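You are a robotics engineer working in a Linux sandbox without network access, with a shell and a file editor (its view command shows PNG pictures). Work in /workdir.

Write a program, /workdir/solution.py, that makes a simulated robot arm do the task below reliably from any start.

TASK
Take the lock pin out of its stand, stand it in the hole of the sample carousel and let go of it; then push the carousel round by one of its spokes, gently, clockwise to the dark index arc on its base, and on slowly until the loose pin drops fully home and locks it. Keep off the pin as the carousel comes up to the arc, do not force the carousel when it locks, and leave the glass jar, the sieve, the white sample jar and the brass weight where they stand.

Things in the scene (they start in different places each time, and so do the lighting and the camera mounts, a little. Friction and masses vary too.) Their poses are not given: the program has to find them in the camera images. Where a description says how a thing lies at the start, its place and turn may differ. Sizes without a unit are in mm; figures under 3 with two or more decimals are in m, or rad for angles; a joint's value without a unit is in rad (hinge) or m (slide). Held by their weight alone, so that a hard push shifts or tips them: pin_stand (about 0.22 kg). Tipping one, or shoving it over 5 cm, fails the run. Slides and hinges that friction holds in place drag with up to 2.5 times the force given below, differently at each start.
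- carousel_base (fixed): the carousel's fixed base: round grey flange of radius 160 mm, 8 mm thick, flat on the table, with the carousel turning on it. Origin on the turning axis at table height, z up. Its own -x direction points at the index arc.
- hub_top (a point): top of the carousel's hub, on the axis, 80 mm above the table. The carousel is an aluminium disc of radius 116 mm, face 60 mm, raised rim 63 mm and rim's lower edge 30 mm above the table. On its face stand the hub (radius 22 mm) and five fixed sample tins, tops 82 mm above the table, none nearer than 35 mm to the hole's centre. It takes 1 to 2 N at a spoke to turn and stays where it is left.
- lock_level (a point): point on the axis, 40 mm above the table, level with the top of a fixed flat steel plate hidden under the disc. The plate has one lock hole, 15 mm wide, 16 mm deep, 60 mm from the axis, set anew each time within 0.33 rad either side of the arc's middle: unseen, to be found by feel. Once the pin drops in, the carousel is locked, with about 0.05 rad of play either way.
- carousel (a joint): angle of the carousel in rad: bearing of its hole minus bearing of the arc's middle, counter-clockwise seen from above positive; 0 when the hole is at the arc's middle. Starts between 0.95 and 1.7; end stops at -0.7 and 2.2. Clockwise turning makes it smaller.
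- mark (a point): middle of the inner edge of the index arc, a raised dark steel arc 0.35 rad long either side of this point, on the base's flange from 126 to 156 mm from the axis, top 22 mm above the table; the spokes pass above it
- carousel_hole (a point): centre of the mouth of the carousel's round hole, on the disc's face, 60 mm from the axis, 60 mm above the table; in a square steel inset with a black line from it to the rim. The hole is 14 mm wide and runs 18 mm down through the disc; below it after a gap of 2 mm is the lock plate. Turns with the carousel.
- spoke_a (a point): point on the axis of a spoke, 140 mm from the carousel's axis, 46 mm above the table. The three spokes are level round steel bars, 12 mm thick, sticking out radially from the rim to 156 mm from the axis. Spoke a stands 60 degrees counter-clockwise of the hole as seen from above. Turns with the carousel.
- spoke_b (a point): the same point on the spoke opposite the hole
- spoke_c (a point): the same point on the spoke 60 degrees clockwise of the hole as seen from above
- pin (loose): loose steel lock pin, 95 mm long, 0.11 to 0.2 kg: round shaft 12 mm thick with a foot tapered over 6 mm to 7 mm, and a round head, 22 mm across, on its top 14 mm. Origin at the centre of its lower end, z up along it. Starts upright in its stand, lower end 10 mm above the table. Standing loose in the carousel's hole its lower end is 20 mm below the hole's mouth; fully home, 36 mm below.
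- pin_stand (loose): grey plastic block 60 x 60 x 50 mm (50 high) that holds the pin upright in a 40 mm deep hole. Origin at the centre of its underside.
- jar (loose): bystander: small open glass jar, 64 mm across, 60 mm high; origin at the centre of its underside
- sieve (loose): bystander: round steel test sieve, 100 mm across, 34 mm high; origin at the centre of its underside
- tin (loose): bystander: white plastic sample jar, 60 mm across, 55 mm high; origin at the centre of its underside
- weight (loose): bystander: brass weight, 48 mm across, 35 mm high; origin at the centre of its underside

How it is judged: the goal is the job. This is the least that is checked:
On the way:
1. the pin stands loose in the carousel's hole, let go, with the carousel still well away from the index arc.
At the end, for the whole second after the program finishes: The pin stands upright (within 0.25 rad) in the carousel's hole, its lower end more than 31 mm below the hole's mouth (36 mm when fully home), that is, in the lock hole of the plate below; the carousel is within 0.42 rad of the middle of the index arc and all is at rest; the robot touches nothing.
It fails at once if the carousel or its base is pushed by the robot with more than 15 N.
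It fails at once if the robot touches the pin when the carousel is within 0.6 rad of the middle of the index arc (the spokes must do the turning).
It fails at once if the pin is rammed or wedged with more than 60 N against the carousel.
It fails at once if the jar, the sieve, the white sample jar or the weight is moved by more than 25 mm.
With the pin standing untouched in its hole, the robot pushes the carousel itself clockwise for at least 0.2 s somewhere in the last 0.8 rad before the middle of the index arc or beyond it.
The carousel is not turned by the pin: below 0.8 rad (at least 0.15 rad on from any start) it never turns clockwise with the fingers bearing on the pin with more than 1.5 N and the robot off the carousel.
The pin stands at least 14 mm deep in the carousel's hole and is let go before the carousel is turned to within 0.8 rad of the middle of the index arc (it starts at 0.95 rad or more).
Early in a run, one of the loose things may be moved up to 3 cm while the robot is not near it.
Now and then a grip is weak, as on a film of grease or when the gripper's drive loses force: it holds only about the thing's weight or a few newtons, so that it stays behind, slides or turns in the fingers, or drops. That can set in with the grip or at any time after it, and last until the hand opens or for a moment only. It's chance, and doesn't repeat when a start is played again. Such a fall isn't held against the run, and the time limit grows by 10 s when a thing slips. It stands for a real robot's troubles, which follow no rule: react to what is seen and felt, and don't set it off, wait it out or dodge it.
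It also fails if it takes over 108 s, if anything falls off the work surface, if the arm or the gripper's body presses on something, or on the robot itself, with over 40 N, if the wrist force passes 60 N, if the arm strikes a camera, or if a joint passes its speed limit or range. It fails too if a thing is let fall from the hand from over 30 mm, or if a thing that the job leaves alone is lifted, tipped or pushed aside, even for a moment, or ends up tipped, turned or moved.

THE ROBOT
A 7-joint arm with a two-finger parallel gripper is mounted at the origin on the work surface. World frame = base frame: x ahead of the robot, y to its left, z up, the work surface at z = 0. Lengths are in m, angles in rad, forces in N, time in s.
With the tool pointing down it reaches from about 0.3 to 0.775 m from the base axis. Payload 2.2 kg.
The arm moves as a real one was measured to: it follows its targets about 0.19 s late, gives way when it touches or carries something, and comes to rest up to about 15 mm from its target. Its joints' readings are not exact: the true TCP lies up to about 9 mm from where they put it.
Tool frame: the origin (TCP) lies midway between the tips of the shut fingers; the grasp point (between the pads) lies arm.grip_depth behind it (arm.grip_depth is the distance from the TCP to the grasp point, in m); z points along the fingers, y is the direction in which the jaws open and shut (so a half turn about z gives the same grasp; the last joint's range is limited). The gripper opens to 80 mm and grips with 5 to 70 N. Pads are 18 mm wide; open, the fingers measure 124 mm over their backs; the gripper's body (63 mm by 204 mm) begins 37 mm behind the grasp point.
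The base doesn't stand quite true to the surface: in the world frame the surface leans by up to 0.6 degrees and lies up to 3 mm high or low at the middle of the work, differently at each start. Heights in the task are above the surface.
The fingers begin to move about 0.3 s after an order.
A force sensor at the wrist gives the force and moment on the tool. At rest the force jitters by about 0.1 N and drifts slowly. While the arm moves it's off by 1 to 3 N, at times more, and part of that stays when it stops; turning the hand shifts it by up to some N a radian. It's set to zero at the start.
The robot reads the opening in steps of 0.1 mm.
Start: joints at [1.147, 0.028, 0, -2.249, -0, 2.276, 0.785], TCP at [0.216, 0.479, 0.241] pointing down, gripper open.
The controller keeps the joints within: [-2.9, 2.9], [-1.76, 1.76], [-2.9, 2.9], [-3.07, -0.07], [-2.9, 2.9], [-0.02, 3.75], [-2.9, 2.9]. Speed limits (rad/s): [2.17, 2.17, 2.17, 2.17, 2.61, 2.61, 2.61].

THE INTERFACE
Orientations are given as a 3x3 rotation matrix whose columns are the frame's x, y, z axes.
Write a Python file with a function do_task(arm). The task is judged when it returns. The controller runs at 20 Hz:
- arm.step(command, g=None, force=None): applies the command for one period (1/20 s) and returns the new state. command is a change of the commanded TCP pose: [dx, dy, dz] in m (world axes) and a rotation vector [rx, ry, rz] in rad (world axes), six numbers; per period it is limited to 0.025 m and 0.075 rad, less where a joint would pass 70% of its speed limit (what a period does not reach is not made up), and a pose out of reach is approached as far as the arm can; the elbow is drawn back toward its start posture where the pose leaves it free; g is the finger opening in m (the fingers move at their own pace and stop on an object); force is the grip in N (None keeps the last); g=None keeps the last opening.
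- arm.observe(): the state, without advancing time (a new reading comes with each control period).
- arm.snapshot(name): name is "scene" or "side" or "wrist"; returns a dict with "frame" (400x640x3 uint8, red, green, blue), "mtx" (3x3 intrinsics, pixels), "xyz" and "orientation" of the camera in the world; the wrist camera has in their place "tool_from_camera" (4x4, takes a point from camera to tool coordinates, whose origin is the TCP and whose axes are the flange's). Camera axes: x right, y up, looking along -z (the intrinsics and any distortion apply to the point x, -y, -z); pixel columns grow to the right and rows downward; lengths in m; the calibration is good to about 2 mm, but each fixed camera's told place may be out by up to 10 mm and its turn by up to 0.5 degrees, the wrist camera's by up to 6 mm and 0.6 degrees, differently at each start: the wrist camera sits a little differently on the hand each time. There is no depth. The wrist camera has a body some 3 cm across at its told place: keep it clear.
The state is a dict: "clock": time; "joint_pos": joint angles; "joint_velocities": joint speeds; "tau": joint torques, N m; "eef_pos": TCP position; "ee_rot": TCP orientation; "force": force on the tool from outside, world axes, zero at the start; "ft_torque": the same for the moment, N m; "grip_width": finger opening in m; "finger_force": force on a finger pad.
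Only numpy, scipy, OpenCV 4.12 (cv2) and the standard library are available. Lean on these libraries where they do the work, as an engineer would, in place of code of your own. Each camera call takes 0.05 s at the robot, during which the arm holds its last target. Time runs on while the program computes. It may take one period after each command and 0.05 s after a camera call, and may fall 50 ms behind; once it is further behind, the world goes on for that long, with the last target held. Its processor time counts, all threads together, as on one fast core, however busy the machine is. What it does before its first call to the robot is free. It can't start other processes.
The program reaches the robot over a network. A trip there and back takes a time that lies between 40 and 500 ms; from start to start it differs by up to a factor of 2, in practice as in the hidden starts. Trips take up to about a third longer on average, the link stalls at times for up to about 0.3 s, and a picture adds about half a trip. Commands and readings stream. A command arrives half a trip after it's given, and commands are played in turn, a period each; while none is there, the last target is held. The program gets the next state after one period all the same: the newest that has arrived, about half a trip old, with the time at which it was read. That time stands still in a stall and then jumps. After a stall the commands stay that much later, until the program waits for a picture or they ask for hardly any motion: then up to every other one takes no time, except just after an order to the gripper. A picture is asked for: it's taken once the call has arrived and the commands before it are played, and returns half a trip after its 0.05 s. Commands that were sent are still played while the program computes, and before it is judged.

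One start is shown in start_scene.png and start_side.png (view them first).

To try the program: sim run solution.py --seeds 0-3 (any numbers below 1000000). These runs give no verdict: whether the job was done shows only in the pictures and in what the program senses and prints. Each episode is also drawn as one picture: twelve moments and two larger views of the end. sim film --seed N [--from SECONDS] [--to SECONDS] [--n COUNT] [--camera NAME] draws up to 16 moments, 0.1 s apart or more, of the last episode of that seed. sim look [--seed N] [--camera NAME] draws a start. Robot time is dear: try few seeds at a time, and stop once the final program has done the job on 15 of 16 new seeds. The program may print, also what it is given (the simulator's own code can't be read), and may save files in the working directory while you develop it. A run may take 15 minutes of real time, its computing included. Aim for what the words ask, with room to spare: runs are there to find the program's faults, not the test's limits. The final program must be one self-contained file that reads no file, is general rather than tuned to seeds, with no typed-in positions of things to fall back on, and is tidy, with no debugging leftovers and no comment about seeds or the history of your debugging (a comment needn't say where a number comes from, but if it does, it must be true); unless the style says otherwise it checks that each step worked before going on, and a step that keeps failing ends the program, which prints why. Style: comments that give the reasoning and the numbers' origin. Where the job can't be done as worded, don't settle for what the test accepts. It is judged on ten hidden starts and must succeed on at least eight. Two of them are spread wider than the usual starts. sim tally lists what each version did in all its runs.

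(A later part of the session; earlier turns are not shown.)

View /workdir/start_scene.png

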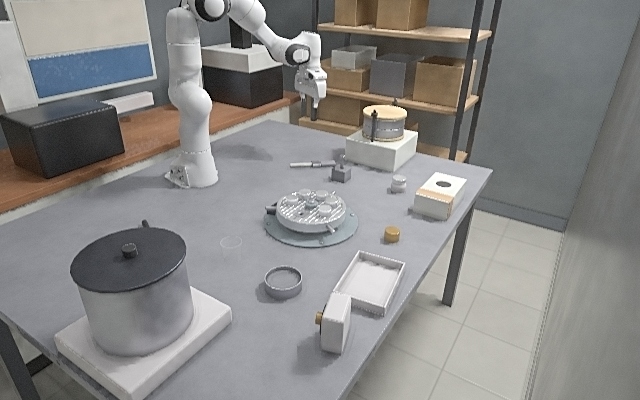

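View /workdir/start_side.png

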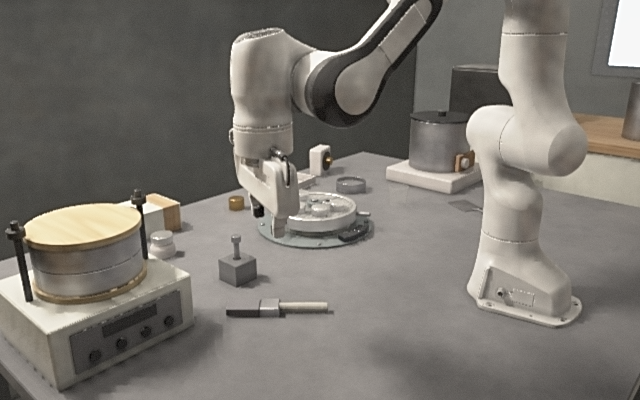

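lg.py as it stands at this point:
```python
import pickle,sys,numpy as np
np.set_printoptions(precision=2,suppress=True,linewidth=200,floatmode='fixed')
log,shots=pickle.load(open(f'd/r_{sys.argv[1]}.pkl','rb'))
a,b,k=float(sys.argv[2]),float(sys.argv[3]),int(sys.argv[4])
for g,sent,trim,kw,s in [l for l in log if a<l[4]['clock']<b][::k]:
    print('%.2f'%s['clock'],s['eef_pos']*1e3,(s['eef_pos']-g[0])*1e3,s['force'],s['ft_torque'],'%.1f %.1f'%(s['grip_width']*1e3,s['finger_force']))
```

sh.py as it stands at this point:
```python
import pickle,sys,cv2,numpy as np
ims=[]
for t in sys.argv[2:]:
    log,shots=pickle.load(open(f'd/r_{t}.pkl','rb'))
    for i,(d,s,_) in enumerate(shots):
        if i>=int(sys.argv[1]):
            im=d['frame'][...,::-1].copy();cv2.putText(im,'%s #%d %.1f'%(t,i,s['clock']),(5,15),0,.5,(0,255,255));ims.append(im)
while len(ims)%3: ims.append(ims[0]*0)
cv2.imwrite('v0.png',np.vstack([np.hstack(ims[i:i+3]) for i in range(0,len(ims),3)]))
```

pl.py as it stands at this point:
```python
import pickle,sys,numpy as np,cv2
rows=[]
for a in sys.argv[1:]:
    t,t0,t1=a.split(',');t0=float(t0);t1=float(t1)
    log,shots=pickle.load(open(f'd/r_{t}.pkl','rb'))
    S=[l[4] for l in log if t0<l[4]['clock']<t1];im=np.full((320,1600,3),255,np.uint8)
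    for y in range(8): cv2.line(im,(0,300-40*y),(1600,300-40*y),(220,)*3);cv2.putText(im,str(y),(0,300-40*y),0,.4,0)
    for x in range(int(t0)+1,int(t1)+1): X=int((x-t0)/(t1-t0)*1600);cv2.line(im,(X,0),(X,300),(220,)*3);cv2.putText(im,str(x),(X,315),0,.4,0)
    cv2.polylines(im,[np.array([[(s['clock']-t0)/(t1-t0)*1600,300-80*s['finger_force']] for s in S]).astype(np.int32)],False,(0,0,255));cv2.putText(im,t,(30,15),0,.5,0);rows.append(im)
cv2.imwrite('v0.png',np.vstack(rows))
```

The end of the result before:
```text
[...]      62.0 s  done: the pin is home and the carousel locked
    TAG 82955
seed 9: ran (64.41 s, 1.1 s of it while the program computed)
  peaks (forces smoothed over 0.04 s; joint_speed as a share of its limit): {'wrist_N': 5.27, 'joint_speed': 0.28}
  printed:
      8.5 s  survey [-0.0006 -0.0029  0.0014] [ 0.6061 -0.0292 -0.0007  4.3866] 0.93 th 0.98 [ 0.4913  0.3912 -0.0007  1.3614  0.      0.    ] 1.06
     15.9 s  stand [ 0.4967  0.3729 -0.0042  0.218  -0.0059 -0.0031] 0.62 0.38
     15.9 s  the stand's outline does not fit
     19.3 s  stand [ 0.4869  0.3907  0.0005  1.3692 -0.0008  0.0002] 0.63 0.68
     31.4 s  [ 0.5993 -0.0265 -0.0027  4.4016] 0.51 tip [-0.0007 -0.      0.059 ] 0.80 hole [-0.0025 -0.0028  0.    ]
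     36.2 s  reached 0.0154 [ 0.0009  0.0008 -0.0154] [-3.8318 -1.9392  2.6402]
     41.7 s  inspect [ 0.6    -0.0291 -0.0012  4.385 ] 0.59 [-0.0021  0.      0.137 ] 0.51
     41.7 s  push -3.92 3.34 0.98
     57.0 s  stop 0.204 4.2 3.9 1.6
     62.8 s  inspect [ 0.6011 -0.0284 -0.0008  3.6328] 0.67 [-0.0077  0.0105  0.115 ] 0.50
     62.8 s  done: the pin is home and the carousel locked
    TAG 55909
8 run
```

```bash
cd /workdir; python3 lg.py 97978 15.5 21.5 3; echo; python3 lg.py 97978 27 29.5 2; python3 sh.py 7 97978; cp v0.png v1.png; python3 pl.py 22745,52,66 22745,76,82 81678,52,66 96388,50,64 92184,52,66 82955,44,58 55909,45,59
```

View /workdir/v1.png

View /workdir/v0.png

```text
15.52 [ 492.61 -266.02  103.46] [-0.82  0.53 12.45] [-0.56 -2.27  0.08] [-0.07 -0.02 -0.03] 50.0 0.0
15.67 [ 493.14 -265.97   99.58] [-0.35  0.70 13.70] [-0.48 -3.06  0.07] [-0.07 -0.02 -0.04] 50.0 0.0
15.82 [ 493.33 -266.05   94.80] [-0.22  0.75 14.06] [-0.28 -2.21 -0.09] [-0.06 -0.00 -0.02] 50.0 0.0
15.97 [ 493.42 -266.25   89.52] [-0.19  0.67 13.92] [-0.58 -2.89  0.21] [-0.07 -0.01 -0.03] 50.0 0.0
16.12 [ 493.48 -266.44   84.25] [-0.16  0.56 11.86] [-0.51 -2.16  0.33] [-0.05 -0.01 -0.02] 50.0 0.0
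16.27 [ 493.58 -266.63   79.13] [-0.07  0.38  6.96] [-0.19 -2.04 -0.58] [-0.06 -0.01 -0.03] 50.0 0.0
16.42 [ 493.65 -266.80   74.61] [0.00 0.20 2.43] [-0.13 -2.66 -0.12] [-0.08 -0.02 -0.03] 50.0 0.0
16.57 [ 493.89 -266.99   72.46] [0.24 0.02 0.29] [-0.22 -2.32 -0.12] [-0.07 -0.00 -0.02] 50.0 0.0
16.72 [ 494.24 -267.19   72.49] [ 0.60 -0.18  0.31] [-0.28 -2.47 -0.12] [-0.06 -0.02 -0.03] 50.0 0.0
16.87 [ 494.35 -267.33   72.59] [ 0.70 -0.32  0.42] [-0.16 -2.67 -0.26] [-0.07  0.00 -0.01] 50.0 0.0
17.02 [ 494.26 -267.54   72.60] [ 0.61 -0.53  0.42] [-0.20 -2.77 -0.11] [-0.08 -0.00 -0.03] 50.0 0.0
17.17 [ 494.24 -267.59   72.61] [ 0.59 -0.59  0.43] [-0.29 -2.75 -0.11] [-0.05 -0.00 -0.01] 49.6 0.0
17.32 [ 494.23 -267.65   72.61] [ 0.58 -0.64  0.44] [-0.17 -2.75 -0.18] [-0.06 -0.01 -0.01] 37.5 0.0
17.47 [ 494.22 -267.68   72.62] [ 0.58 -0.68  0.44] [-0.17 -2.67 -0.33] [-0.06 -0.03 -0.04] 22.6 0.0
17.62 [ 494.23 -267.72   72.62] [ 0.58 -0.71  0.44] [-0.24 -2.41 -0.22] [-0.04 -0.00 -0.01] 11.2 30.0
17.77 [ 494.22 -267.72   72.62] [ 0.57 -0.72  0.44] [-0.17 -2.02 -0.20] [ 0.08 -0.02 -0.01] 11.2 30.0
17.92 [ 494.21 -267.74   72.62] [ 0.56 -0.74 -1.76] [-0.15 -1.77 -0.27] [ 0.11 -0.02 -0.03] 11.2 30.0
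18.07 [ 494.21 -267.73   72.62] [ 0.56 -0.73 -7.38] [-0.16 -2.14 -0.22] [ 0.03 -0.00 -0.01] 11.2 30.0
18.22 [ 494.42 -267.43   72.72] [  0.78  -0.42 -13.16] [-0.30 -2.84 -1.31] [-0.06 -0.01 -0.01] 11.2 30.0
18.37 [ 494.74 -267.00   74.21] [  1.09   0.00 -17.53] [-0.64 -2.34 -1.45] [-0.05 -0.01 -0.02] 11.2 30.0
18.52 [ 494.74 -267.33   79.09] [  1.10  -0.32 -18.52] [-0.06 -2.45 -1.45] [-0.07 -0.02 -0.03] 11.2 30.0
18.67 [ 494.70 -267.68   85.83] [  1.05  -0.68 -17.65] [ 0.08 -2.40 -1.70] [-0.07 -0.01 -0.01] 11.2 30.0
18.82 [ 494.54 -267.58   92.46] [  0.90  -0.58 -16.90] [ 0.14 -2.48 -0.79] [-0.08 -0.00 -0.02] 11.2 30.0
18.97 [ 494.25 -267.40   98.52] [  0.60  -0.39 -16.46] [-0.29 -3.04 -1.41] [-0.07 -0.01 -0.02] 11.2 30.0
19.12 [ 493.84 -267.38  104.27] [  0.20  -0.37 -12.91] [ 0.61 -2.79 -1.69] [-0.08 -0.01 -0.02] 11.2 30.0
19.27 [ 493.49 -267.50  109.98] [ -0.16  -0.49 -11.42] [-0.09 -2.51 -0.99] [-0.06 -0.03 -0.03] 11.2 30.0
19.42 [ 493.23 -267.46  114.48] [ -0.42  -0.45 -19.12] [-0.39 -2.61 -1.25] [-0.08 -0.02 -0.02] 11.2 30.0
19.57 [ 492.87 -267.25  117.10] [ -0.78  -0.25 -30.58] [-0.25 -2.28 -1.91] [-0.07 -0.00 -0.01] 11.2 30.0
19.72 [ 492.41 -266.96  123.28] [ -1.23   0.05 -38.48] [-0.00 -2.81 -1.99] [-0.07 -0.02 -0.02] 11.7 7.9
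19.87 [ 491.95 -266.61  135.83] [ -1.70   0.39 -38.12] [ 0.20 -1.87 -1.70] [-0.06 -0.03 -0.02] 11.7 7.8
20.02 [ 491.96 -266.54  151.59] [ -1.68   0.46 -26.59] [-0.24 -2.73 -1.36] [-0.07 -0.01 -0.03] 11.7 7.8
20.17 [ 492.99 -267.02  166.70] [ -0.66  -0.01 -11.48] [ 0.66 -2.07 -0.26] [-0.06 -0.04 -0.03] 11.7 7.8
20.32 [ 493.56 -267.29  176.13] [-0.09 -0.29 -2.05] [-0.54 -2.13 -0.90] [-0.07  0.01 -0.02] 11.2 30.1
20.47 [ 493.65 -267.33  177.64] [-0.45 -2.26 -0.52] [-0.45 -2.49 -1.46] [-0.05 -0.00 -0.04] 11.2 30.1
20.62 [ 493.66 -267.28  177.63] [ -2.82 -12.40  -0.42] [-0.50 -2.80 -1.42] [-0.07 -0.00 -0.02] 11.2 30.1
20.77 [ 494.09 -264.99  177.01] [ -6.80 -29.04  -0.84] [-0.45 -3.06 -0.77] [-0.11 -0.01 -0.02] 11.2 30.1
20.92 [ 495.61 -256.19  175.36] [-11.30 -45.95  -2.21] [-0.79 -3.05 -1.19] [-0.16  0.02 -0.03] 11.2 30.1
21.07 [ 500.31 -238.22  174.68] [-12.71 -54.18  -2.61] [ 0.10 -3.85 -1.73] [-0.18 -0.01 -0.01] 11.2 30.1
21.22 [ 507.36 -211.98  174.97] [-11.78 -54.14  -2.05] [ 0.31 -2.59 -1.14] [-0.10 -0.04 -0.03] 11.2 30.1
21.37 [ 514.02 -183.46  175.36] [-11.24 -51.81  -1.38] [ 0.41 -1.90 -1.36] [-0.07 -0.05 -0.04] 11.2 30.1

27.04 [568.03  78.10 130.87] [ 0.10 -0.14  5.86] [-0.04 -2.64 -1.57] [-0.09 -0.02 -0.02] 11.2 30.1
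27.14 [568.12  77.70 129.62] [ 0.19 -0.54  6.01] [-0.05 -2.90 -0.95] [-0.07 -0.03 -0.03] 11.2 30.1
27.24 [568.11  77.50 128.03] [ 0.19 -0.74  5.82] [ 0.09 -2.80 -1.29] [-0.07 -0.03 -0.01] 11.2 30.1
27.34 [568.10  77.48 126.39] [ 0.17 -0.76  5.58] [ 0.01 -2.41 -1.44] [-0.06 -0.04 -0.02] 11.2 30.1
27.44 [568.25  77.50 124.95] [ 0.33 -0.74  5.54] [ 0.14 -2.59 -1.30] [-0.08 -0.09 -0.02] 11.2 30.2
27.54 [568.53  77.45 123.86] [ 0.61 -0.79  5.85] [-0.03 -2.58 -1.20] [-0.07 -0.11 -0.01] 11.2 30.2
27.64 [568.63  77.40 122.74] [ 0.70 -0.85  6.12] [-0.03 -2.55 -1.21] [-0.06 -0.09 -0.02] 11.2 30.3
27.74 [568.66  77.37 121.38] [ 0.74 -0.87  6.16] [ 0.00 -2.60 -1.00] [-0.05 -0.10 -0.03] 11.2 30.3
27.84 [568.69  77.37 119.90] [ 0.77 -0.87  6.08] [ 0.22 -2.83 -0.87] [-0.03 -0.09 -0.02] 11.2 30.3
27.94 [568.71  77.38 118.43] [ 0.79 -0.87  6.01] [ 0.19 -2.76 -1.32] [-0.04 -0.11 -0.02] 11.2 30.3
28.04 [568.73  77.39 116.99] [ 0.80 -0.85  5.97] [ 0.11 -2.47 -0.94] [-0.04 -0.09 -0.03] 11.2 30.3
28.14 [568.75  77.36 115.59] [ 0.83 -0.89  5.98] [-0.23 -2.64 -1.08] [-0.05 -0.10 -0.02] 11.2 30.3
28.24 [568.77  77.29 114.23] [ 0.84 -0.95  6.01] [-0.12 -2.18 -0.87] [-0.02 -0.11 -0.04] 11.2 30.3
28.34 [568.81  77.29 112.87] [ 0.88 -0.96  6.06] [ 0.30 -2.41 -0.69] [-0.01 -0.11 -0.01] 11.2 30.3
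28.44 [568.82  77.29 111.51] [ 0.89 -0.95  6.10] [-0.08 -2.46 -1.10] [-0.02 -0.11 -0.03] 11.2 30.3
28.54 [568.83  77.31 110.15] [ 0.90 -0.93  6.14] [-1.22 -2.36  3.37] [-0.04  0.09 -0.03] 11.2 30.1
28.64 [569.09  77.34 110.15] [ 1.17 -0.90  7.54] [-0.49 -2.19  1.30] [-0.03  0.06 -0.02] 11.2 30.4
28.74 [569.12  77.37 110.14] [ 1.19 -0.88  8.92] [-0.73 -2.11  1.68] [-0.03  0.11 -0.02] 11.2 30.4
28.84 [569.23  77.40 110.09] [ 1.30 -0.84 10.28] [-0.70 -2.07  2.66] [-0.03  0.17 -0.02] 11.2 30.5
28.94 [569.37  77.42 110.06] [ 1.44 -0.82 11.64] [-1.08 -2.23  3.50] [-0.02  0.26 -0.03] 11.2 30.7
29.04 [569.49  77.43 110.01] [ 1.56 -0.82 10.60] [-1.29 -2.14  4.19] [-0.01  0.32 -0.03] 11.2 30.8
29.14 [569.62  77.45 109.98] [ 1.70 -0.79  7.58] [-1.42 -2.16  5.00] [-0.02  0.36 -0.01] 11.2 31.0
29.24 [569.63  77.45 109.98] [ 1.71 -0.79  3.58] [-1.49 -2.20  5.00] [-0.03  0.35 -0.03] 11.2 31.0
29.34 [569.61  77.45 110.05] [ 1.69 -0.79 -0.33] [-1.21 -2.19  3.45] [-0.03  0.33 -0.03] 11.2 31.1
29.44 [569.43  77.42 110.16] [ 1.50 -0.82 -4.21] [-0.99 -1.88  1.18] [ 0.04  0.22 -0.02] 11.2 31.0
```

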